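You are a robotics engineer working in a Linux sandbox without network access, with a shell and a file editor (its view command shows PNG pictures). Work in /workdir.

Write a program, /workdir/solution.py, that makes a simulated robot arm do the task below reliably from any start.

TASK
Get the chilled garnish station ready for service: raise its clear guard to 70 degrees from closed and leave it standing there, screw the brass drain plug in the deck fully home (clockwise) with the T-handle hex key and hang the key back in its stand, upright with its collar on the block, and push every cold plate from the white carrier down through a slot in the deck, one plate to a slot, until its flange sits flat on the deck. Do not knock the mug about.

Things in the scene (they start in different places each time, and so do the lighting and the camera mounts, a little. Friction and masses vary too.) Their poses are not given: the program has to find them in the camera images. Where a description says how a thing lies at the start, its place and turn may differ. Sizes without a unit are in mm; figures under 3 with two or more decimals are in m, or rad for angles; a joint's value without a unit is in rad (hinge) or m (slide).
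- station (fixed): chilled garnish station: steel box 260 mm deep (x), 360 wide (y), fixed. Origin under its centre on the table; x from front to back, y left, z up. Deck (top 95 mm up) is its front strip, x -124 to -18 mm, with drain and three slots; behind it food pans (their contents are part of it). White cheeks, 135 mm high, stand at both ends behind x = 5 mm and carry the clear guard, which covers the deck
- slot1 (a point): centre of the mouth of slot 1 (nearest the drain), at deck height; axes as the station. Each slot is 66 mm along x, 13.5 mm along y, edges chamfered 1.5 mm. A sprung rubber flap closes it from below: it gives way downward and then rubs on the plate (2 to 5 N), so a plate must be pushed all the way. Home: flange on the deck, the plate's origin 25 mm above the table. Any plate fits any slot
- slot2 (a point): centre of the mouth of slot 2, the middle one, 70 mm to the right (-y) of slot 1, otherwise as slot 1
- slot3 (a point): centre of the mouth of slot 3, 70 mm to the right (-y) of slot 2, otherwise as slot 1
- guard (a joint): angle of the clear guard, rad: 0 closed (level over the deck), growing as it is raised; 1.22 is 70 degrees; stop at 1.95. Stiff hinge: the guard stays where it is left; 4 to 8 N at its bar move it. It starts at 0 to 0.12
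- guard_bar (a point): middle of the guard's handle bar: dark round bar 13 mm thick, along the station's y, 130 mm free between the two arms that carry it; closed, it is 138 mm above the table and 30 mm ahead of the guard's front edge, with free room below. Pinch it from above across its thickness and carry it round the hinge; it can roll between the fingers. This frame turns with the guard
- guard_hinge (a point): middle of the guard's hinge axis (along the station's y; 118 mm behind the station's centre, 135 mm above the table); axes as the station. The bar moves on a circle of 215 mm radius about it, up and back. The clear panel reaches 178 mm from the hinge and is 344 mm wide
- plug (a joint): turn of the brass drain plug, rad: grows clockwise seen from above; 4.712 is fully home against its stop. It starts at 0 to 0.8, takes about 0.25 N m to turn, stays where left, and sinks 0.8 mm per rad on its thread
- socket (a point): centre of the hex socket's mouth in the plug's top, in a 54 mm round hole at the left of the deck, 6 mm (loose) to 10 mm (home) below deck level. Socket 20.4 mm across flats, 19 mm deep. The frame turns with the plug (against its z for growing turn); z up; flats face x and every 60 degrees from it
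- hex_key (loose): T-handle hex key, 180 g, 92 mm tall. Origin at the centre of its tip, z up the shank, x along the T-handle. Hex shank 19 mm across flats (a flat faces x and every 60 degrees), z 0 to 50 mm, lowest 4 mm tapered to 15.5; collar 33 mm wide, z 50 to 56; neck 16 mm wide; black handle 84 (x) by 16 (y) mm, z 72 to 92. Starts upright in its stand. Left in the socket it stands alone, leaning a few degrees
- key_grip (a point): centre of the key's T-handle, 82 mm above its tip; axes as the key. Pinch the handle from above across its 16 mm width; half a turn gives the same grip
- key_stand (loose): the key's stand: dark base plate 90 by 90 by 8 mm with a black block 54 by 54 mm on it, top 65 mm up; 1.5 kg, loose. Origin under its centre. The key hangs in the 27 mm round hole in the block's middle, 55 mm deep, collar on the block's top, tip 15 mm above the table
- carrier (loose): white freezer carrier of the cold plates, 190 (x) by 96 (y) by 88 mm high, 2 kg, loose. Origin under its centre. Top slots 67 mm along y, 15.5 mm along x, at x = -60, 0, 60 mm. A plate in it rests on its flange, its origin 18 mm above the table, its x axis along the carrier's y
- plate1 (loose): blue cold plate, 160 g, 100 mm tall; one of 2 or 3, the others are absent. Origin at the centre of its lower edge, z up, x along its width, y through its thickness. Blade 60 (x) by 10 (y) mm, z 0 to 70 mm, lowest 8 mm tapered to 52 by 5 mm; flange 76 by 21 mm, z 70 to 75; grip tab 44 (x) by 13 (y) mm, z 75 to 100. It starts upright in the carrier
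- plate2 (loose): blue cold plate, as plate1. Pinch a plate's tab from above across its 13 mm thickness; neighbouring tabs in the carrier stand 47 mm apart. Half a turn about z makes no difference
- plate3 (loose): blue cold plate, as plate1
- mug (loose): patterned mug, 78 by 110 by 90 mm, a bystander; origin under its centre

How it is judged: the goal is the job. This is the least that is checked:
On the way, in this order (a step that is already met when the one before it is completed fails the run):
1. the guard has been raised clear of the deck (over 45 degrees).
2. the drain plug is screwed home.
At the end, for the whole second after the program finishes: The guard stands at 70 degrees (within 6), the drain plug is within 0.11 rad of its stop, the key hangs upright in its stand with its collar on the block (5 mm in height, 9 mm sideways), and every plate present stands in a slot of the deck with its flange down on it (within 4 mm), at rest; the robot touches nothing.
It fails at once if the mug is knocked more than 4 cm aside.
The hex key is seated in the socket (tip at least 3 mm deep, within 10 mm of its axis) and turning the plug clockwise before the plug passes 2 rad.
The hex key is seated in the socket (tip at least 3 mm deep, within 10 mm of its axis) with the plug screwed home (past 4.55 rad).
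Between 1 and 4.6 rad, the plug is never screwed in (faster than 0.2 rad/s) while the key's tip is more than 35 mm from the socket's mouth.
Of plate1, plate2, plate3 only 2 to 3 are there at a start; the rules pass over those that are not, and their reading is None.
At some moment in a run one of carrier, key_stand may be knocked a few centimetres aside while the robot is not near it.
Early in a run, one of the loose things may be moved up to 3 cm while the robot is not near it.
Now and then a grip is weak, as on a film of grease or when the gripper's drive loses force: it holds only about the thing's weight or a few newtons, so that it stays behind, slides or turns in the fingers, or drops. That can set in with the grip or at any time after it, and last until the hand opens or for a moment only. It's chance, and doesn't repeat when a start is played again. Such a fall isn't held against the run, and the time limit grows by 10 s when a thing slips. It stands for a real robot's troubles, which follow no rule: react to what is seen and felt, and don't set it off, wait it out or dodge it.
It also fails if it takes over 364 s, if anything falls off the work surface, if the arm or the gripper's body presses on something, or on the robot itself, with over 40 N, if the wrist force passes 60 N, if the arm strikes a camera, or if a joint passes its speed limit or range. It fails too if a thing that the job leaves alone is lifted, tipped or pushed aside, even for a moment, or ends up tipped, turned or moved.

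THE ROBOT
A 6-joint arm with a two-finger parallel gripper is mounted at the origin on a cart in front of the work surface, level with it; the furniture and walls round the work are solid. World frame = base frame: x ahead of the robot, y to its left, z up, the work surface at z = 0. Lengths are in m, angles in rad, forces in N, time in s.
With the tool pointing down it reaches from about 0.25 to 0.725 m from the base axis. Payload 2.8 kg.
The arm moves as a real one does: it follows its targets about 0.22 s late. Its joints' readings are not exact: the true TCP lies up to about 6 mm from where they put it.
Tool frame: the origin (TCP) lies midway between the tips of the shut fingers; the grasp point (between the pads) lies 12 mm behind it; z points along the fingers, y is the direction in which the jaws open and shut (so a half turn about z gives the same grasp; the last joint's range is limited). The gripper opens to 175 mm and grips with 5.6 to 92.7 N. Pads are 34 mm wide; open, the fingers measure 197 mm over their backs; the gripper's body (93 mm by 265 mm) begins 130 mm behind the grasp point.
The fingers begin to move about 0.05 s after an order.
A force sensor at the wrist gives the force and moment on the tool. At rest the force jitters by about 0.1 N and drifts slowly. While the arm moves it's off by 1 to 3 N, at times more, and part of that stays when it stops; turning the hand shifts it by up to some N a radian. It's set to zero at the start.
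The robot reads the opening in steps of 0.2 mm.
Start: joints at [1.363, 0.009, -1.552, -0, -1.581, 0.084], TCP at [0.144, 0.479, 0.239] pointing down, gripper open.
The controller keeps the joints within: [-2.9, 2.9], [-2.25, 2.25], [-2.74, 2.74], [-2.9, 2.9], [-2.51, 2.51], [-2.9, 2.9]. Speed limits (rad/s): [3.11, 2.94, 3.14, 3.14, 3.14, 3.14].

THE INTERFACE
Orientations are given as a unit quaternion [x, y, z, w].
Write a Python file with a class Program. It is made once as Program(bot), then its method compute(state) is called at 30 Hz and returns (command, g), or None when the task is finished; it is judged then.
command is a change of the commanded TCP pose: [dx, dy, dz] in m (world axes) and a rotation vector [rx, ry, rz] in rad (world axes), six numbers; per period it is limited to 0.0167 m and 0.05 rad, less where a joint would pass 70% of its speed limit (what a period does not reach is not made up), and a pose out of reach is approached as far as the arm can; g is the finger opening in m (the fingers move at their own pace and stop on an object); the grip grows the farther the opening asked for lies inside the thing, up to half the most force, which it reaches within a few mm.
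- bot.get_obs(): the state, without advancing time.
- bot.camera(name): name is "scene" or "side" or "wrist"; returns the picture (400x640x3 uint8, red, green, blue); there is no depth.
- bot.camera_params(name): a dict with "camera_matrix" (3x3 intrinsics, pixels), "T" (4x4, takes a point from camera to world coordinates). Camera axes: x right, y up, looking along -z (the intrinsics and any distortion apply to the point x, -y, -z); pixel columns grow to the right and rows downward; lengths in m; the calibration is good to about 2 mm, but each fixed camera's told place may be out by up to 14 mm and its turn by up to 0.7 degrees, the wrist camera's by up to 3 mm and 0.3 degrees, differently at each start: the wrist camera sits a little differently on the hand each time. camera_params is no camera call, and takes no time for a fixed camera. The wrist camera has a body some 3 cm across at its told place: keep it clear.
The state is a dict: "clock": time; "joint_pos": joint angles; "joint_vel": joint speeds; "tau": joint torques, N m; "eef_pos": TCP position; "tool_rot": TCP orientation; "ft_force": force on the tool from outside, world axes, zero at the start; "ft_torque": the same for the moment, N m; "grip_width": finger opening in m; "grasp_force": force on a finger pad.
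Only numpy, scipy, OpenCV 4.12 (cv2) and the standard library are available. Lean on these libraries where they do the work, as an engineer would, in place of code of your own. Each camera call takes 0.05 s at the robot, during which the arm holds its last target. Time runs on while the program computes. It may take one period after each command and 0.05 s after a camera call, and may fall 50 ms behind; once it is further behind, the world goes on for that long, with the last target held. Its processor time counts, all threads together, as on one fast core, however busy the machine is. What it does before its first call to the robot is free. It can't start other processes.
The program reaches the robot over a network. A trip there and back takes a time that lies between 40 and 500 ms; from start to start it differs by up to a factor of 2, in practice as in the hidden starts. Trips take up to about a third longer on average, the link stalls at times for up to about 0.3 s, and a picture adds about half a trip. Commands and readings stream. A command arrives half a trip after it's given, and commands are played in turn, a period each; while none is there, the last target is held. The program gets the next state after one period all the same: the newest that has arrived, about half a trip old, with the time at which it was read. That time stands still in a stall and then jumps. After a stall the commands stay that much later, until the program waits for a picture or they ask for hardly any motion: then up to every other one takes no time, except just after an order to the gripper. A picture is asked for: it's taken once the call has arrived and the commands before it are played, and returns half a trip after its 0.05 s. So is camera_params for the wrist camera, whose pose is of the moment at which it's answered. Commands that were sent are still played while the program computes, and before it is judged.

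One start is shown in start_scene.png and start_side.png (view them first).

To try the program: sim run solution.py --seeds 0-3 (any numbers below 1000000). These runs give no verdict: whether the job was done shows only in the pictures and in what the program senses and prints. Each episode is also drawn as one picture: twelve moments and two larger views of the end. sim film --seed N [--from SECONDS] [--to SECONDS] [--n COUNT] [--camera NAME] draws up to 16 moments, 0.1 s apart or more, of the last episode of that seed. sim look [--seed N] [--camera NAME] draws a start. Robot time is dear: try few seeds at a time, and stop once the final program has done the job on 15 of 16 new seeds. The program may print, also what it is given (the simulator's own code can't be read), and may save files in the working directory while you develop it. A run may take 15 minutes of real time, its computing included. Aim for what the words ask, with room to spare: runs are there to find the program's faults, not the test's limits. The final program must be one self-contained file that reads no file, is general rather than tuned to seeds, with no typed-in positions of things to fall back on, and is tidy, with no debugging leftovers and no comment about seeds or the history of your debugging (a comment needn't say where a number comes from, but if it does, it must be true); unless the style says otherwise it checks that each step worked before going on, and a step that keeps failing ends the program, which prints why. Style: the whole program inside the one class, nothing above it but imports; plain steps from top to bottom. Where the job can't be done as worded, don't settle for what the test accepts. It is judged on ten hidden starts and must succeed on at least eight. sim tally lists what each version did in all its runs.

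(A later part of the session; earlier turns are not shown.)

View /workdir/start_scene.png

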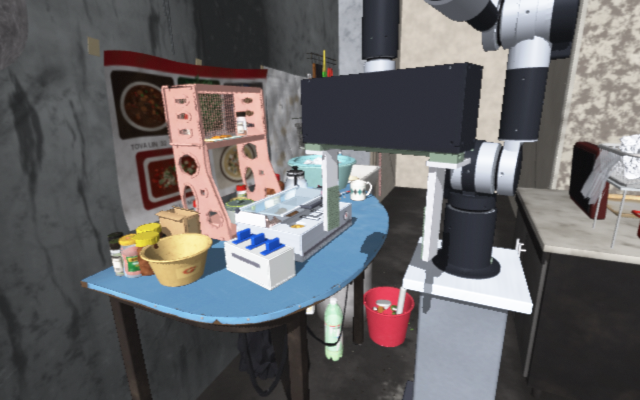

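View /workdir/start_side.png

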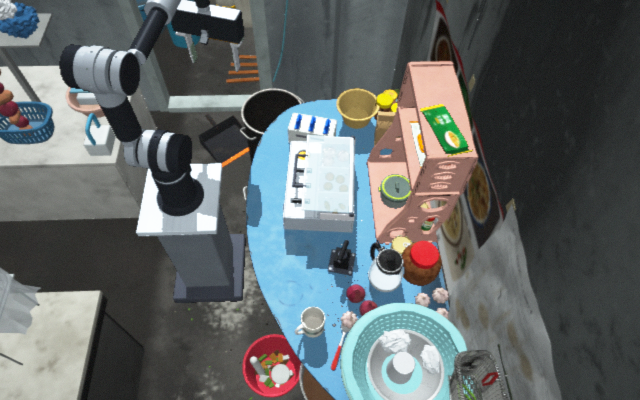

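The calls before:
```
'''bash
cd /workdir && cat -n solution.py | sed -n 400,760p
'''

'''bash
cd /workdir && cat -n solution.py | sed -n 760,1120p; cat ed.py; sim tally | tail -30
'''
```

```text
   400	        """Turns the seated key clockwise and lifts it out. Tells whether it was turned up to the stop.
   401	
   402	        The last stroke creeps on until the torque rises; much more would make the key jump the flats.
   403	        """
   404	        seat = self.socket() @ self.frame(z=-self.KEY_DEPTH)
   405	        before, rest = self.plug, self.torque()
   406	        home = start - self.HEX_PLAY - (self.PLUG_HOME - before)
   407	        end = max(low, home + 0.03)
   408	        self.plug_unsure = True
   409	        for share in self.ramp(0.3 + (start - end) / 0.7):
   410	            self.plug = before + max(0, start - self.key_yaw() - self.HEX_PLAY)
   411	            yield self.command(self.carrying(seat @ self.frame(yaw=start + share * (end - start))))
   412	        yield from self.settle()
   413	        running = self.torque() - rest
   414	        while home > low and end > home - 0.18 and self.torque() - rest < max(0.36, running + 0.1):
   415	            end -= 0.07 * self.PERIOD
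   416	            yield self.command(self.carrying(seat @ self.frame(yaw=end)))
   417	        self.plug = min(self.PLUG_HOME, before + start - end - self.HEX_PLAY)
   418	        free = self.frame(yaw=start - (self.plug - before) - 0.04)
   419	        yield from self.move(self.carrying(seat @ free))
   420	        yield from self.wait(0.2)
   421	        yield from self.move(self.carrying(self.socket() @ free @ self.frame(z=0.025)), 0.06)
   422	        self.plug_unsure = False
   423	        return home > low
   424	
   425	    def key_yaw(self):
   426	        return self.yaw_of(np.linalg.inv(self.station) @ self.tool() @ self.in_hand)
   427	
   428	    def torque(self):
   429	        """Moment about the line from the wrist sensor to the key's tip, to which forces on the tip add nothing."""
   430	        axis = self.tool()[:3, :3] @ (self.in_hand[:3, 3] + [0, 0, 0.29])
   431	        return -self.state["ft_torque"] @ axis / np.linalg.norm(axis)
   432	
   433	    def hang_key(self):
   434	        def merit(yaw):
   435	            key = self.upright(self.stand, 0.015, yaw)
   436	            gap = min(self.gap_to_station(key, 0.044, 0.008), self.gap_to_station(key, 0.02, 0.025))
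   437	            return min(self.room_above(self.carrying(key)), 3 * gap) - 0.002 * abs(yaw)
   438	
   439	        inward = -np.sign((np.linalg.inv(self.station) @ self.stand)[1, 3])
   440	        for side in (inward, inward, -inward):
   441	            view = self.carrying(self.upright(self.stand, 0.15, 0) @ self.frame(-0.04, side * 0.085))
   442	            back = min(0, -0.03 - (np.linalg.inv(self.station) @ view)[0, 3])
   443	            yield from self.travel(self.frame(*self.station[:3, 0] * back) @ view)
   444	            stand, match = self.stand_in((yield from self.look()), self.stand, 0.08)
   445	            self.stand = stand if match > 0.35 else self.stand
   446	            if match > 0.55:
   447	                break
   448	        if match < 0.35:
   449	            raise self.Failed("the key's stand is not to be seen")
   450	        mouth = self.upright(self.stand, 0.065, max(np.arange(-3, 3.1, 0.2), key=merit))
   451	        if self.room_above(self.carrying(mouth @ self.frame(z=-0.05))) < self.TIGHT / 2:
   452	            raise self.Failed("there is no room to hang the key up")
   453	        above = self.carrying(mouth @ self.frame(z=0.1))
   454	        yield from self.move(self.frame(*self.station[:3, 1] * (self.station[:3, 1] @ (above - self.target)[:3, 3])) @ self.target)
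   455	        yield from self.move(above)
   456	        yield from self.move(self.carrying(mouth @ self.frame(z=0.025)), 0.12)
   457	        yield from self.check_hold(self.held_key_edges)
   458	        shift = yield from self.insert(mouth, 0.045, 0.005, "the stand")
   459	        if not (yield from self.press(self.carrying(self.frame(*shift) @ mouth @ self.frame(z=-0.06)), 4)):
   460	            raise self.Regrip("its collar did not meet the block")
   461	
   462	    def gap_to_station(self, pose, half_x=0.0, half_y=0.0):
   463	        """Level distance from the corners of a rectangle round a pose to the station's box; negative inside it."""
   464	        corners = np.array([[i * half_x, j * half_y, 0, 1] for i in (-1, 1) for j in (-1, 1)])
   465	        corners = corners @ (np.linalg.inv(self.station) @ pose).T
   466	        return np.max(np.abs(corners[:, :2]) - [0.13, 0.18], axis=1).min()
   467	
   468	    def upright(self, thing, height, yaw):
   469	        """A frame above a thing's origin, turned by yaw from the station's axes."""
   470	        return self.frame(*(thing[:3, 3] + [0, 0, height]), self.yaw_of(self.station) + yaw)
   471	
   472	    # ------------------------------------------------------------------ plates
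   473	
   474	    def blue_patches(self, shot):
   475	        """Pixel centres of the patches that have the plates' colour."""
   476	        red, green, blue = cv2.split(shot["colour"])
   477	        mask = ((green < 0.6 * blue) & (red < 0.5 * blue) & (blue > 35)).astype(np.uint8)
   478	        _, _, stats, centres = cv2.connectedComponentsWithStats(mask)
   479	        return centres[1:][stats[1:, cv2.CC_STAT_AREA] > 300]
   480	
   481	    def plates_in(self, shot, area):
   482	        """The plates that stand in the carrier, somewhere round a spot on the table beside the station."""
   483	        plates = []
   484	        for centre in self.blue_patches(shot):
   485	            near = self.frame(*self.ground(shot, centre, area[2, 3] + 0.1), area[2, 3] + 0.018)
   486	            if np.hypot(*(near - area)[:2, 3]) < 0.25 and self.gap_to_station(near) > 0:
   487	                plate, match = self.find(shot, self.flange_edges, near, 0.012, 1.58)
   488	                if match > 0.45:
   489	                    plates.append(plate)
   490	        return plates
   491	
   492	    def middle_of(self, plates):
   493	        return self.frame(*np.mean(plates, axis=0)[:2, 3], self.station[2, 3])
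   494	
   495	    def find_plates(self):
   496	        self.plates = self.plates_in((yield from self.survey(self.carrier)), self.carrier)
   497	        if self.plates:
   498	            self.carrier = self.middle_of(self.plates)
   499	
   500	    def load_plates(self):
   501	        """Fills the slots until a look at the carrier shows it empty and every plate is accounted for."""
   502	        free, left = list(self.SLOT_Y), len(self.plates)
   503	        self.lost_at = self.carrier
   504	        for _ in range(len(free) + self.TRIES):
   505	            for _ in range(2):
   506	                if len(self.plates) < left or not self.plates:
   507	                    yield from self.find_plates()
   508	                    left = max(left, len(self.plates))
   509	                    if not left:
   510	                        return
   511	            fallen = len(self.plates) < left
   512	            slot_y = free[-1] if fallen else free[0]
   513	            mouth = self.station @ self.frame(self.ROW_X, slot_y, self.DECK)
   514	            try:
   515	                if fallen:
   516	                    yield from self.stand_plate_up((yield from self.find_fallen_plate()), mouth)
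   517	                else:
   518	                    yield from self.take_plate(self.plates.pop(0), mouth)
   519	                    yield from self.seat_plate(mouth)
   520	            except self.Regrip as reason:
   521	                print("Plate:", reason)
   522	                self.plates, self.lost_at = [], self.tool()
   523	            if (yield from self.finish_slot(mouth)):
   524	                free.remove(slot_y)
   525	                left -= 1
   526	            if not free:
   527	                return
   528	        raise self.Failed("the plates keep slipping")
   529	
   530	    def take_plate(self, plate, mouth):
   531	        plate, grip = yield from self.plan_grip(plate, 0.078, self.PLATE_TILTS, mouth @ self.frame(z=-0.07))
   532	        yield from self.rise(0.17)
   533	        self.opening = 0.08
   534	        yield from self.travel(self.frame(z=0.06) @ plate @ grip)
   535	        plate, match = self.find((yield from self.look()), self.flange_edges, plate, 0.008, 0.2)
   536	        if match < 0.6:
   537	            raise self.Regrip("it is no longer where it was seen")
   538	        yield from self.grasp(plate, grip, 0.013)
   539	        yield from self.lift(0.15)
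   540	
   541	    def seat_plate(self, mouth):
   542	        yield from self.travel(self.carrying(mouth @ self.frame(z=0.035)))
   543	        yield from self.check_hold(self.held_plate_edges)
   544	        shift = yield from self.insert(mouth, 0.064, 0.004, "the slot")
   545	        yield from self.push_home(self.frame(*shift) @ mouth)
   546	
   547	    def push_home(self, mouth):
   548	        seated = yield from self.press(self.carrying(mouth @ self.frame(z=-0.092)), 10)
   549	
   550	    def finish_slot(self, mouth):
   551	        """Lets go, and pushes home a plate that stands proud. Tells whether the slot now holds a plate."""
   552	        for _ in range(self.TRIES):
   553	            yield from self.release()
   554	            yield from self.move(self.frame(z=0.05) @ self.target, 0.12)
   555	            if np.hypot(*(self.target - mouth)[:2, 3]) > 0.06:
   556	                return False
   557	            plate = yield from self.plate_in_slot(mouth)
   558	            if plate is None:
   559	                return False
   560	            proud = plate[2, 3] + 0.07 - mouth[2, 3]
   561	            if proud < 0.003:
   562	                return True
   563	            try:
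   564	                plate, grip = yield from self.plan_grip(plate, 0.080, self.PLATE_TILTS, mouth @ self.frame(z=-0.07))
   565	                yield from self.move(self.frame(z=0.05) @ plate @ grip)
   566	                yield from self.grasp(plate, grip, 0.013, 0.015)
   567	                yield from self.move(self.carrying(mouth @ self.frame(z=proud - 0.07)))
   568	                yield from self.move(self.carrying(mouth @ self.frame(z=min(proud, 0.01) - 0.07)), 0.04)
   569	                yield from self.push_home(mouth)
   570	            except self.Regrip as reason:
   571	                print("Plate:", reason)
   572	        raise self.Failed("a plate does not go home")
   573	
   574	    def plate_in_slot(self, mouth):
   575	        """The pose of a plate standing at any depth in a slot."""
   576	        self.opening = 0.12
   577	        yield from self.rise(0.21)
   578	        yield from self.fingers_ready()
   579	        shot = yield from self.look(self.hand(mouth @ self.frame(-0.075, 0, 0.115)))
   580	        guesses = (self.search(shot, self.flange_edges, mouth @ self.frame(z=z), 0.003 + 0.2 * (z + 0.07), (-0.04, 0, 0.04))
   581	                   for z in np.arange(-0.07, 0.001, 0.01))
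   582	        guess, score = max(guesses, key=lambda found: found[1])
   583	        plate, match = self.locate(shot, self.flange_edges, guess, (0.003, 0.003, 0.02, 0.05))
   584	        return plate if match > 0.6 else None
   585	
   586	    def find_fallen_plate(self):
   587	        """The pose of a plate lying flat on the table, the carrier or the deck: x points to its tab, z up."""
   588	        for spot in (self.lost_at, self.station @ self.frame(-0.1), self.carrier):
   589	            shot = yield from self.survey(spot)
   590	            found = []
   591	            for centre, surface in itertools.product(self.blue_patches(shot), (0, 0.088, self.DECK)):
   592	                height = self.station[2, 3] + surface + 0.0087
   593	                near = self.frame(*self.ground(shot, centre, height), height)
   594	                if (surface == self.DECK) == (self.gap_to_station(near) < 0):
   595	                    found.append(self.find(shot, self.fallen_edges, near, 0.03, np.pi))
   596	            lying, match = max(found, key=lambda option: option[1], default=(None, 0))
   597	            if match > 0.55:
   598	                shot = yield from self.look_down_on(lying)
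   599	                lying, match = self.find(shot, self.fallen_edges, lying, 0.008, 0.1)
   600	            if match > 0.65:
   601	                return lying
   602	        raise self.Failed("a plate has fallen and does not lie flat where it can be seen")
   603	
   604	    def stand_plate_up(self, lying, mouth):
   605	        """Pinches a lying plate across its tab's width and sets it half-way into the slot, the hand nearly level."""
   606	        axes = np.array([[0, 0, 1, 0], [1, 0, 0, 0], [0, 1, 0, 0], [0, 0, 0, 1.0]])
   607	        plate = lying @ self.frame(pitch=-self.LYING_SLOPE) @ self.frame(-0.05) @ axes
   608	        grip = self.hand(self.frame(0, -0.006, 0.095, -np.pi / 2), 1.3)
   609	        mouth = mouth @ self.frame(yaw=np.pi)
   610	        if -1 < self.room_above(plate @ grip) < self.TIGHT:
   611	            yield from self.widen_guard()
   612	        if min(self.room_above(plate @ grip), self.room(mouth @ self.frame(z=0.02) @ grip)) < self.TIGHT:
   613	            raise self.Failed("a plate has fallen where the hand cannot pick it up")
   614	        self.opening = self.gap = 0.058
   615	        self.in_hand = np.linalg.inv(grip)
   616	        yield from self.travel(self.frame(z=0.145 - (plate @ grip)[2, 3]) @ plate @ grip)
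   617	        if (yield from self.press(plate @ grip, 5)) and self.tool()[2, 3] > (plate @ grip)[2, 3] + 0.004:
   618	            raise self.Regrip("something is in the way of the fingers")
   619	        yield from self.pinch(0.044)
   620	        yield from self.move(self.frame(z=self.CARRY - self.target[2, 3]) @ self.target, 0.1)
   621	        front = mouth @ self.frame(0.06, 0, 0.06) @ grip
   622	        yield from self.travel(self.hand(self.frame(*front[:3, 3], self.coordinates(front)[3])))
   623	        yield from self.move(front)
   624	        yield from self.move(self.carrying(mouth @ self.frame(z=0.02)), 0.1)
   625	        yield from self.insert(mouth, 0.038, 0.004, "the slot")
   626	
   627	    # ------------------------------------------------------------------ holding things
   628	
   629	    def grip_at(self, lowest, tilt):
   630	        """A hand pose relative to a thing, with the pads' lowest corner at the given height on it."""
   631	        return self.hand(self.frame(0.012 * np.tan(tilt), 0, lowest + 0.017 * np.sin(tilt)), tilt)
   632	
   633	    def choose_grip(self, thing, lowest, tilts, goal):
   634	        """The first of the tilts that has room, both here and with the thing at its goal.
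   635	
   636	        Returns the thing's pose (possibly half a turn round) and the hand's pose relative to it, or None.
   637	        """
   638	        ways_round = sorted((thing, thing @ self.frame(yaw=np.pi)), key=lambda pose: abs(self.joints(self.hand(pose))[5]))
   639	        for needed, tilt, pose in itertools.product((self.MARGIN, self.TIGHT), tilts, ways_round):
   640	            grip = self.grip_at(lowest, tilt)
   641	            if self.room_above(pose @ grip) >= needed and self.room_above(goal @ grip) >= needed:
   642	                return pose, grip
   643	        return None
   644	
   645	    def plan_grip(self, *wish):
   646	        """As choose_grip, but opens the guard wider for the time being if nothing else makes room."""
   647	        if not self.choose_grip(*wish):
   648	            yield from self.widen_guard()
   649	        choice = self.choose_grip(*wish)
   650	        if not choice:
   651	            raise self.Failed("no grip clears the guard")
   652	        return choice
   653	
   654	    def grasp(self, thing, grip, thickness, gap=0.006):
   655	        """From above a thing: narrows the fingers to leave a gap on each side, goes down and pinches."""
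   656	        self.opening = self.gap = thickness + 2 * gap
   657	        self.in_hand = np.linalg.inv(grip)
   658	        yield from self.move(self.frame(z=self.target[2, 3] - (thing @ grip)[2, 3]) @ thing @ grip)
   659	        yield from self.fingers_ready()
   660	        yield from self.move(thing @ grip, 0.08)
   661	        yield from self.settle()
   662	        yield from self.pinch(thickness)
   663	
   664	    def lift(self, height):
   665	        """Lifts the held thing straight up; sets it back if the grip has gone weak on the way."""
   666	        start = self.target
   667	        yield from self.move(self.frame(z=height) @ start, 0.11)
   668	        if self.state["grasp_force"] < self.FIRM:
   669	            yield from self.move(self.frame(z=0.015) @ start, 0.08)
   670	            yield from self.press(start, 4)
   671	            raise self.Regrip("the grip went weak")
   672	
   673	    def fingers_ready(self):
   674	        until = self.state["clock"] + 4
   675	        while abs(self.state["grip_width"] - self.opening) > 0.003:
   676	            if self.state["clock"] > until:
   677	                raise self.Failed("the fingers do not move")
   678	            yield self.command(self.target)
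   679	
   680	    def pinch(self, thickness):
   681	        """Closes the fingers on a thing, afresh if the grip feels weak."""
   682	        for _ in range(3):
   683	            self.opening = thickness - 0.006
   684	            yield from self.wait(self.trip + 0.5)
   685	            if self.state["grasp_force"] > self.FIRM:
   686	                self.pinched = thickness
   687	                return
   688	            print("The grip feels weak; closing again.")
   689	            yield from self.release()
   690	        raise self.Regrip("the fingers get no firm grip")
   691	
   692	    def release(self):
   693	        self.pinched = None
   694	        self.opening = self.gap
   695	        yield from self.fingers_ready()
   696	
   697	    def carrying(self, pose):
   698	        """The hand pose that puts the held thing at the given pose."""
   699	        return pose @ np.linalg.inv(self.in_hand)
   700	
   701	    def check_hold(self, edges):
   702	        """Looks at the held thing and corrects its pose in the hand if it has slid."""
   703	        shot = yield from self.look()
   704	        expected = shot["tool"] @ self.in_hand
   705	        seen, match = self.locate(shot, edges, expected, (0.004, 0.002, 0.03, 0.01), 8)
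   706	        slid = match > 0.7 and expected[2, 3] - seen[2, 3] > 0.0045
   707	        if slid:
   708	            self.in_hand = self.in_hand @ self.frame(z=seen[2, 3] - expected[2, 3])
   709	        return slid
   710	
   711	    def insert(self, mouth, depth, step, name):
   712	        """Feels the held thing's tip into an opening and lowers it. Returns the sideways shift it took."""
   713	        ring = [step * np.array([np.cos(a), np.sin(a), 0]) for a in np.arange(6) * self.HEX]
   714	        for shift in [np.zeros(3)] + ring:
   715	            aim = self.frame(*shift) @ mouth
   716	            yield from self.move(self.carrying(aim @ self.frame(z=0.003)), 0.08)
   717	            if not (yield from self.press(self.carrying(aim @ self.frame(z=-0.005)), 10)):
   718	                break
   719	            yield from self.move(self.frame(z=0.005) @ self.target)
   720	        else:
   721	            raise self.Failed(f"cannot find the way into {name}")
   722	        yield from self.move(self.carrying(aim @ self.frame(z=-depth)), 0.04)
   723	        yield from self.settle()
   724	        pushed = (self.tool()[:3, 3] - self.target[:3, 3]) * [1, 1, 0]
   725	        return shift + pushed
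   726	
   727	    # ------------------------------------------------------------------ motion
   728	
   729	    def tool(self):
   730	        pose = np.eye(4)
   731	        pose[:3, :3] = Rotation.from_quat(self.state["tool_rot"]).as_matrix()
   732	        pose[:3, 3] = self.state["eef_pos"]
   733	        return pose
   734	
   735	    def command(self, pose):
   736	        """One period's command towards a pose. Watches the grip on the way."""
   737	        if self.pinched is not None and abs(self.state["grip_width"] - self.pinched) > 0.0035:
   738	            self.pinched = None
   739	            raise self.Regrip("it slipped from the fingers")
   740	        shift = pose[:3, 3] - self.target[:3, 3]
   741	        turn = Rotation.from_matrix(pose[:3, :3] @ self.target[:3, :3].T).as_rotvec()
   742	        self.target = pose
   743	        return np.r_[shift, turn], self.opening
   744	
   745	    def ramp(self, seconds):
   746	        """Shares of the way, one per period, starting and ending gently."""
   747	        return (1 - np.cos(np.linspace(0, np.pi, int(seconds / self.PERIOD) + 2)[1:])) / 2
   748	
   749	    def move(self, pose, speed=0.24):
   750	        """A straight move; the hand turns the way that keeps the last joint in its range."""
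   751	        start = self.coordinates(self.target)
   752	        way = self.coordinates(pose) - start
   753	        seconds = np.hypot(np.linalg.norm(way[:3]) / speed, np.linalg.norm(way[3:]) / 0.85)
   754	        if seconds > 1e-4:
   755	            joints = [self.joints(self.from_coordinates(start + share * way)) for share in np.linspace(0, 1, 7)]
   756	            busiest = 6 * np.abs(np.diff(joints, axis=0)).max()
   757	            for share in self.ramp(max(seconds, 0.6 * np.sqrt(seconds), busiest / 1.1)):
   758	                yield self.command(self.from_coordinates(start + share * way))
   759	
   760	    def rise(self, height):
```

```text
   760	    def rise(self, height):
   761	        yield from self.move(self.frame(z=max(0, height - self.target[2, 3])) @ self.target, 0.15)
   762	
   763	    def travel(self, pose):
   764	        """Goes to a pose; away from the deck, over everything and round the front of the guard."""
   765	        start, end = (np.linalg.inv(self.station) @ p[:, 3] for p in (self.target, pose))
   766	        over_deck = all(x < -0.03 and abs(y) < 0.175 and z < 0.3 for x, y, z, _ in (start, end))
   767	        if np.hypot(*(end - start)[:2]) > 0.02 and not over_deck:
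   768	            yield from self.rise(self.CARRY - 0.015)
   769	            first, last = self.coordinates(self.target), self.coordinates(pose)
   770	            last[2] = max(last[2], self.CARRY - 0.005)
   771	            for point, share in ((start, 0.25), (end, 0.75)):
   772	                if point[0] > -0.03 and abs(end[1] - start[1]) > 0.1:
   773	                    corner = (self.station @ [-0.05, point[1], self.CARRY, 1])[:3]
   774	                    yield from self.move(self.from_coordinates(np.r_[corner, (first + share * (last - first))[3:]]))
   775	            yield from self.move(self.from_coordinates(last))
   776	        yield from self.move(pose, 0.15)
   777	
   778	    def wait(self, seconds):
   779	        until = self.state["clock"] + seconds
   780	        while self.state["clock"] < until:
   781	            yield self.command(self.target)
   782	
   783	    def settle(self):
   784	        """Waits until the commands have been played and the arm stands still."""
   785	        yield from self.wait(self.trip + 0.2)
   786	        until = self.state["clock"] + 1.5
   787	        while np.abs(self.state["joint_vel"]).max() > 0.015 and self.state["clock"] < until:
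   788	            yield self.command(self.target)
   789	
   790	    def press(self, pose, limit):
   791	        """Creeps down to a pose. Stops and returns True if the upward force grows by the limit."""
   792	        yield from self.wait(0.25)
   793	        rest = self.state["ft_force"][2]
   794	        start, way = self.target, pose[:3, 3] - self.target[:3, 3]
   795	        speed = 0.0024 / (self.trip + 0.3)      # keeps the force that builds up unseen near 25 N
   796	        share, finish = 0.0, np.inf
   797	        while self.state["ft_force"][2] - rest < limit:
   798	            if self.state["clock"] > finish:
   799	                return False
   800	            if share < 1 and self.stalled < 3:
   801	                share = min(1, share + speed * self.PERIOD / np.linalg.norm(way))
   802	                finish = self.state["clock"] + self.trip + 0.35
   803	            yield self.command(self.frame(*share * way) @ start)
   804	        yield self.command(self.frame(z=self.tool()[2, 3] - self.target[2, 3] - 0.0008) @ self.target)
   805	        yield from self.settle()
   806	        return True
   807	
   808	    def coordinates(self, pose):
   809	        """Position, heading (unwrapped as the last joint is) and tilt of a hand pose."""
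   810	        tilt = np.cross([0, 0, -1], pose[:3, 2]) / np.sinc(np.arccos(np.clip(-pose[2, 2], -1, 1)) / np.pi)
   811	        heading = self.yaw_of(Rotation.from_rotvec(-tilt).as_matrix() @ pose[:3, :3])
   812	        joints = self.joints(pose)
   813	        near = joints[0] - joints[5]
   814	        return np.r_[pose[:3, 3], near + self.wrap(heading - near), tilt[:2]]
   815	
   816	    def from_coordinates(self, c):
   817	        return self.twist(np.r_[c[:3], c[4:], 0]) @ self.hand(self.frame(yaw=c[3]))
   818	
   819	    def joints(self, pose):
   820	        """The joint angles at a hand pose, elbow up. The lengths were fitted to the arm's own readings."""
   821	        upper, fore = 0.3514, 0.4953
   822	        wrist = (pose @ [0, 0, -0.4069, 1])[:3] - [0, 0, 0.289]
   823	        sideways = np.array([-wrist[1], wrist[0], 0]) / np.hypot(*wrist[:2])
   824	        for _ in range(3):
   825	            x, y, z = wrist + 0.0504 * sideways
   826	            base = np.arctan2(y, x) - np.arcsin(0.0087 / np.hypot(x, y))
   827	            bend = np.arccos(np.clip((x * x + y * y + z * z - upper ** 2 - fore ** 2) / (2 * upper * fore), -1, 1))
   828	            shoulder = np.arctan2(np.hypot(x, y), z) - np.arctan2(fore * np.sin(bend), upper + fore * np.cos(bend))
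   829	            forearm = self.frame(yaw=base, pitch=shoulder + bend)[:3, :3]
   830	            roll, pitch, turn = Rotation.from_matrix(forearm.T @ pose[:3, :3] * [-1, -1, 1]).as_euler("ZYZ")
   831	            sideways = forearm @ [-np.sin(roll), np.cos(roll), 0]
   832	        return np.array([base, shoulder, -bend, roll, -pitch, turn])
   833	
   834	    def room(self, pose):
   835	        """Distance, up to the margin, from the guard to the hand at a pose; negative at the edge of its reach."""
   836	        joints = np.abs(self.joints(pose))
   837	        if np.any(joints > self.JOINT_LIMITS) or joints[2] < 0.25:
   838	            return -1.0
   839	        points = self.guard_points @ (np.linalg.inv(pose) @ self.guard_frame(self.station, self.guard))[:3].T
   840	        fingers, body = ([0, 0, -0.07], [0.02, 0.055, 0.07]), ([0, 0, -0.2], [0.0465, 0.1325, 0.058])
   841	        camera, wrist = (self.mount[:3, 3], [0.018] * 3), ([0, 0, -0.35], [0.05, 0.05, 0.1])
   842	        distance = min(np.linalg.norm(np.maximum(np.abs(points - centre) - half, 0), axis=1).min()
   843	                       for centre, half in (fingers, body, camera, wrist))
   844	        return min(distance - 0.0065, self.MARGIN)
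   845	
   846	    def room_above(self, pose):
   847	        """The least room on the way straight down to a hand pose."""
   848	        return min(self.room(self.frame(z=z) @ pose) for z in (0, 0.03, 0.06, 0.09, 0.12, 0.15))
   849	
   850	    # ------------------------------------------------------------------ vision
   851	
   852	    def look(self, pose=None):
   853	        """Takes a wrist picture with the arm at rest."""
   854	        if pose is not None:
   855	            yield from self.move(pose)
   856	        yield from self.settle()
   857	        image = self.bot.camera("wrist")
   858	        self.state = self.bot.get_obs()
   859	        if np.abs(self.tool() - self.target)[:3, 3].max() > 0.004:      # part of a move was out of reach
   860	            self.target = self.tool()
   861	        return self.develop(image, self.tool())
   862	
   863	    def develop(self, image, tool):
   864	        """A picture with the channels in which the things stand out darker than their surroundings."""
   865	        colour = cv2.GaussianBlur(image.astype(np.float32), (0, 0), 0.6)
   866	        red, green, blue = cv2.split(colour)
   867	        grey = (red + green + blue) / 3 + 10
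   868	        return {"colour": colour, "tool": tool, "grey": grey,
   869	                "black": 50 * np.minimum(grey / cv2.erode(grey, np.ones((11, 11))), 2),
   870	                "table": 60 + 100 * (blue - red) / (blue + red + 20),
   871	                "plate": 150 * np.minimum((green + 10) / (blue + 10), 0.85)}
   872	
   873	    def make_outlines(self):
   874	        """An outline is its channels and rows of point, direction and edge radius; dark lies to the left."""
   875	        def line(a, b, radius=0.0, spacing=0.002):
   876	            a, b = np.array(a, float), np.array(b, float)
   877	            length = np.linalg.norm(b - a)
   878	            count = max(3, round(length / spacing))
   879	            points = a + np.outer((np.arange(count) + 0.5) / count, b - a)
   880	            return np.c_[points, np.tile(np.r_[(b - a) / length, radius], (count, 1))]
   881	
   882	        def polygon(corners, z, trim=0.0015, spacing=0.002):
   883	            sides = []
   884	            for a, b in zip(corners, np.roll(corners, -1, axis=0)):
   885	                cut = (b - a) * trim / np.linalg.norm(b - a)
   886	                sides.append(line([*(a + cut), z], [*(b - cut), z], 0, spacing))
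   887	            return np.vstack(sides)
   888	
   889	        def box(x, y, z, length, width):
   890	            return polygon(np.array([[-1, -1], [1, -1], [1, 1], [-1, 1]]) * [length / 2, width / 2] + [x, y], z)
   891	
   892	        def ring(x, y, z, radius, sense=1):
   893	            a = np.linspace(0, 2 * np.pi, round(radius * 3000), endpoint=False)
   894	            return np.c_[x + radius * np.cos(a), y + radius * np.sin(a), z + 0 * a,
   895	                         -sense * np.sin(a), sense * np.cos(a), 0 * a, 0 * a]
   896	
   897	        def rod(a, b, radius):
   898	            return np.vstack([line(a, b, radius), line(b, a, radius)])
   899	
   900	        slots = [box(self.ROW_X, y, self.DECK, 0.0732, 0.0224) for y in self.SLOT_Y]
   901	        self.deck_edges = ("grey",), np.vstack(slots + [ring(self.ROW_X, self.SOCKET_Y, self.DECK, 0.027)])
   902	        arms = [rod([-0.206, y, 0.003], [-0.188, y, 0.003], 0.0045) for y in (-0.07, 0.07)]
   903	        self.bar_edges = ("grey",), np.vstack(arms + [rod([-0.215, -0.062, 0.003], [-0.215, 0.062, 0.003], 0.0065)])
   904	        corners = np.radians(np.arange(30, 390, 60))
   905	        self.socket_edges = ("grey",), polygon(0.01178 * np.c_[np.cos(corners), np.sin(corners)], 0, 0.001, 0.0007)
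   906	        base = box(0, 0, 0.008, 0.09, 0.09)
   907	        self.base_edges = ("grey", "table"), base
   908	        self.stand_edges = ("grey",), np.vstack([base, box(0, 0, 0.065, 0.054, 0.054)])
   909	        ends = [line([x, -0.1 * x, 0.087], [x, 0.1 * x, 0.087]) for x in (-0.042, 0.042)]
   910	        handle = np.vstack([rod([-0.037, 0, 0.082], [0.037, 0, 0.082], 0.008)] + 2 * ends)
   911	        collar = ring(0, 0, 0.056, 0.0165, -1)
   912	        self.handle_edges = ("grey",), handle
   913	        self.held_key_edges = ("black",), handle[(handle[:, 0] > 0.02) | (handle[:, 0] < -0.04)]
   914	        self.hung_key_edges = ("grey",), np.vstack([handle, collar[np.abs(collar[:, 1]) > 0.009]])
   915	        flange = box(0, 0, 0.0745, 0.076, 0.021)
   916	        self.flange_edges = ("plate",), flange
   917	        self.held_plate_edges = ("plate",), flange[(flange[:, 0] > 0.022) | ((flange[:, 0] < -0.037) & (np.abs(flange[:, 1]) < 0.006))]
   918	
   919	        half = np.array([[0, -26], [8, -30], [70, -30], [70, -38], [75, -38], [75, -22], [100, -22]]) / 1000 - [0.05, 0]
   920	        fallen = polygon(np.vstack([half, half[::-1] * [1, -1]]), 0)
   921	        fallen[:, 2] = self.LYING_SLOPE * fallen[:, 0]
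   922	        self.fallen_edges = ("plate",), fallen
   923	
   924	        panel = [(x, y, 0, 1) for x in np.linspace(-0.178, 0, 13) for y in np.linspace(-0.172, 0.172, 36)]
   925	        handle_bar = [(x, y, 0.003, 1) for x in (-0.215, -0.197) for y in np.linspace(-0.07, 0.07, 15)]
   926	        self.guard_points = np.array(panel + handle_bar)
   927	
   928	    def projection(self, shot, mount=None):
   929	        camera = shot["tool"] @ (self.mount if mount is None else mount)
   930	        return self.lens @ np.linalg.inv(camera)[:3], camera[:3, 3]
   931	
   932	    def plane(self, shot, height):
   933	        """Homography from world x, y at a height to pixels."""
   934	        return self.projection(shot)[0] @ np.array([[1, 0, 0], [0, 1, 0], [0, 0, height], [0, 0, 1]])
   935	
   936	    def ground(self, shot, pixel, height):
   937	        point = np.linalg.solve(self.plane(shot, height), [*pixel, 1])
   938	        return point[:2] / point[2]
   939	
   940	    def project(self, shot, edges, pose, mount=None):
   941	        """Pixels of an outline, and the unit normals there that point to its bright side."""
   942	        matrix, eye = self.projection(shot, mount)
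   943	        rows = edges[1]
   944	        points, along = rows[:, :3] @ pose[:3, :3].T + pose[:3, 3], rows[:, 3:6] @ pose[:3, :3].T
   945	        outward = np.cross(along, eye - points)
   946	        points = points + rows[:, 6:] * outward / np.linalg.norm(outward, axis=1, keepdims=True)
   947	        pixels, ahead = (cv2.perspectiveTransform(p[None], matrix)[0] for p in (points, points + 1e-4 * along))
   948	        normals = (ahead - pixels) @ [[0, 1], [-1, 0]]
   949	        return pixels, normals / np.linalg.norm(normals, axis=1, keepdims=True)
   950	
   951	    @staticmethod
   952	    def sample(image, pixels):
   953	        return cv2.remap(image, pixels.astype(np.float32), None, cv2.INTER_LINEAR, borderMode=cv2.BORDER_REPLICATE)
   954	
   955	    @staticmethod
   956	    def slopes(channel):
   957	        """Gradient directions, of nearly unit length wherever there is an edge."""
   958	        smooth = cv2.GaussianBlur(np.log(np.maximum(channel, 5)), (0, 0), 0.8)
   959	        slope = np.dstack([cv2.Sobel(smooth, cv2.CV_32F, *order) / 8 for order in ((1, 0), (0, 1))])
   960	        return slope / (np.linalg.norm(slope, axis=2, keepdims=True) + 0.025)
   961	
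   962	    def agreement(self, shot, slopes, edges, pose):
   963	        pixels, normals = self.project(shot, edges, pose)
   964	        return np.mean(np.sum(self.sample(slopes, pixels[None])[0] * normals, axis=1))
   965	
   966	    def search(self, shot, edges, expected, span, yaws):
   967	        """The best match of an outline within span of a pose, over turns about the vertical."""
   968	        height = np.mean(edges[1][:, :3] @ expected[2, :3]) + expected[2, 3]
   969	        cell = max((self.projection(shot)[1][2] - height) / self.lens[0, 0], span / 80)
   970	        inner = int(np.linalg.norm((edges[1][:, :3] @ expected[:3, :3].T)[:, :2], axis=1).max() / cell + 0.015 / cell)
   971	        reach = int(span / cell) + 1
   972	        corner = expected[:2, 3] - (inner + reach) * cell
   973	        to_pixels = self.plane(shot, height) @ [[cell, 0, corner[0]], [0, cell, corner[1]], [0, 0, 1]]
   974	        size = (2 * (inner + reach) + 1,) * 2
   975	        field = np.mean([self.slopes(cv2.warpPerspective(
   976	            shot[name], to_pixels, size, flags=cv2.INTER_LINEAR | cv2.WARP_INVERSE_MAP,
   977	            borderMode=cv2.BORDER_REPLICATE)) for name in edges[0]], axis=0)
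   978	        best = (-np.inf, None)
   979	        for yaw in yaws:
   980	            pose = self.frame(*expected[:3, 3], yaw) @ self.frame(*-expected[:3, 3]) @ expected
   981	            pixels, normals = self.project(shot, edges, pose)
   982	            cells, out = (cv2.perspectiveTransform(p[None], np.linalg.inv(to_pixels))[0]
   983	                          for p in (pixels, pixels + normals))
   984	            column, row = np.clip(np.round(cells).astype(int) - reach, 0, 2 * inner).T
   985	            template = np.zeros((2 * inner + 1, 2 * inner + 1, 2), np.float32)
   986	            np.add.at(template, (row, column), (out - cells) / np.linalg.norm(out - cells, axis=1, keepdims=True))
   987	            _, score, _, at = cv2.minMaxLoc(cv2.matchTemplate(field, template, cv2.TM_CCORR))
   988	            if score / len(cells) > best[0]:
   989	                best = (score / len(cells), self.frame(*(np.array(at) - reach) * cell) @ pose)
   990	        return best[1], best[0]
   991	
   992	    def fit(self, shots, edges, place, spreads, reach=4):
   993	        """Fits parameters x, expected within their spreads of zero, so that the outline meets the edges seen.
   994	
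   995	        place(x) gives the thing's pose and the camera's mount. Also returns the share of the outline that matches.
   996	        """
   997	        spreads = np.array(spreads, float)
   998	        x = np.zeros(len(spreads))
   999	        for radius in (reach, reach / 2 + 1, 2):
  1000	            found = [self.edges_near(shot, edges[0][0], *self.project(shot, edges, *place(x * spreads)), radius)
  1001	                     for shot in shots]
  1002	
  1003	            def misses(x):
  1004	                return np.concatenate([
  1005	                    np.sum((self.project(shot, edges, *place(x * spreads))[0] - pixels) * normals, axis=1)[clear]
  1006	                    for shot, (pixels, normals, clear) in zip(shots, found)])
  1007	
  1008	            x = least_squares(lambda x: np.r_[np.arcsinh(2 * misses(x)), 2 * x], x, max_nfev=10).x
  1009	        return x * spreads, np.sum(np.abs(misses(x)) < 1) / (len(shots) * len(edges[1]))
  1010	
  1011	    def edges_near(self, shot, channel, pixels, normals, radius):
  1012	        """The channel's steepest rise along each normal, placed by the change of colour, and whether it is clear."""
  1013	        offsets = np.arange(-radius - 0.5, radius + 0.6, 0.25)
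  1014	        samples = pixels[:, None] + offsets[:, None] * normals[:, None]
  1015	        profile, colours = self.sample(shot[channel], samples), self.sample(shot["colour"], samples)
  1016	        offsets, rise = offsets[2:-2], profile[:, 4:] - profile[:, :-4]
  1017	        rows, peak = np.arange(len(pixels)), np.argmax(rise * (1 - 0.5 * (offsets / radius) ** 2), axis=1)
  1018	        change = np.linalg.norm(colours[:, 4:] - colours[:, :-4], axis=2) * (np.abs(offsets - offsets[peak, None]) <= 1.25)
  1019	        weight = np.maximum(change - 0.5 * change[rows, peak, None], 0) + 1e-9
  1020	        shift = weight @ offsets / weight.sum(axis=1)
  1021	        return pixels + shift[:, None] * normals, normals, rise[rows, peak] > 2 + 0.04 * profile.mean(axis=1)
  1022	
  1023	    def locate(self, shot, edges, guess, spreads, reach=4):
  1024	        """Refines a pose in its own x, y, z and yaw; a spread of zero holds that one fixed."""
  1025	        x, match = self.fit([shot], edges, lambda x: (guess @ self.frame(*x), self.mount), spreads, reach)
  1026	        return guess @ self.frame(*x), match
  1027	
  1028	    def find(self, shot, edges, expected, span, turn):
  1029	        """The pose of an outline within a span and a turn of the expected, and the share of it that matches."""
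  1030	        guess, score = self.search(shot, edges, expected, span, np.arange(-turn, turn + 0.01, max(0.04, turn / 40)))
  1031	        pose, match = self.locate(shot, edges, guess, (0.003, 0.003, 0, 0.5))
  1032	        return pose, match
  1033	
  1034	    # ------------------------------------------------------------------ geometry
  1035	
  1036	    @staticmethod
  1037	    def frame(x=0.0, y=0.0, z=0.0, yaw=0.0, pitch=0.0):
  1038	        cy, sy, cp, sp = np.cos(yaw), np.sin(yaw), np.cos(pitch), np.sin(pitch)
  1039	        return np.array([[cy * cp, -sy, cy * sp, x], [sy * cp, cy, sy * sp, y], [-sp, 0, cp, z], [0, 0, 0, 1]])
  1040	
  1041	    @staticmethod
  1042	    def twist(vector):
  1043	        """A pose from a shift and a rotation vector."""
  1044	        pose = np.eye(4)
  1045	        pose[:3, :3] = Rotation.from_rotvec(vector[3:]).as_matrix()
  1046	        pose[:3, 3] = vector[:3]
  1047	        return pose
  1048	
  1049	    def hand(self, frame, tilt=0.0):
  1050	        """The hand pointing down at a frame's origin, camera towards its +x, leaning by tilt towards its -x."""
  1051	        return frame @ self.frame(pitch=-tilt) @ np.diag([1.0, -1.0, -1.0, 1.0])
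  1052	
  1053	    @staticmethod
  1054	    def yaw_of(pose):
  1055	        return np.arctan2(pose[1, 0], pose[0, 0])
  1056	
  1057	    @staticmethod
  1058	    def wrap(angle):
  1059	        return (angle + np.pi) % (2 * np.pi) - np.pi
def sub(a,b,f='solution.py'):
    s=open(f).read(); assert s.count(a)==1,(s.count(a),a); open(f,'w').write(s.replace(a,b))
def between(a,b,new,f='solution.py'):
    s=open(f).read(); i=s.index(a); j=s.index(b,i); open(f,'w').write(s[:i]+new+s[j:])
version 1, probe1.py: 1 runs, on seeds 0; peak wrist force 2 N, highest fall 0 mm, largest shift of a thing to be left alone 0 mm
version 2, probe2.py: 1 runs, on seeds 0; peak wrist force 31 N, highest fall 0 mm, largest shift of a thing to be left alone 58 mm
version 3, dev.py: 1 runs, on seeds 0; peak wrist force 61 N, highest fall 0 mm, largest shift of a thing to be left alone 0 mm
version 4, dev.py: 1 runs, on seeds 0; peak wrist force 37 N, highest fall 0 mm, largest shift of a thing to be left alone 58 mm
version 5, dev.py: 4 runs, on seeds 0-3; peak wrist force 23 N, highest fall 0 mm, largest shift of a thing to be left alone 58 mm
version 6, dev.py: 4 runs, on seeds 1-4; peak wrist force 64 N, highest fall 0 mm, largest shift of a thing to be left alone 0 mm
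version 7, dev.py: 8 runs, on seeds 3-10; peak wrist force 28 N, highest fall 0 mm, largest shift of a thing to be left alone 48 mm
version 8, devf.py: 4 runs, on seeds 1-2,4,8; peak wrist force 61 N, highest fall 58 mm, largest shift of a thing to be left alone 0 mm
version 9, devf.py: 4 runs, on seeds 1-2,4,8; peak wrist force 25 N, highest fall 125 mm, largest shift of a thing to be left alone 0 mm
The program as it stands hasn't run.
```

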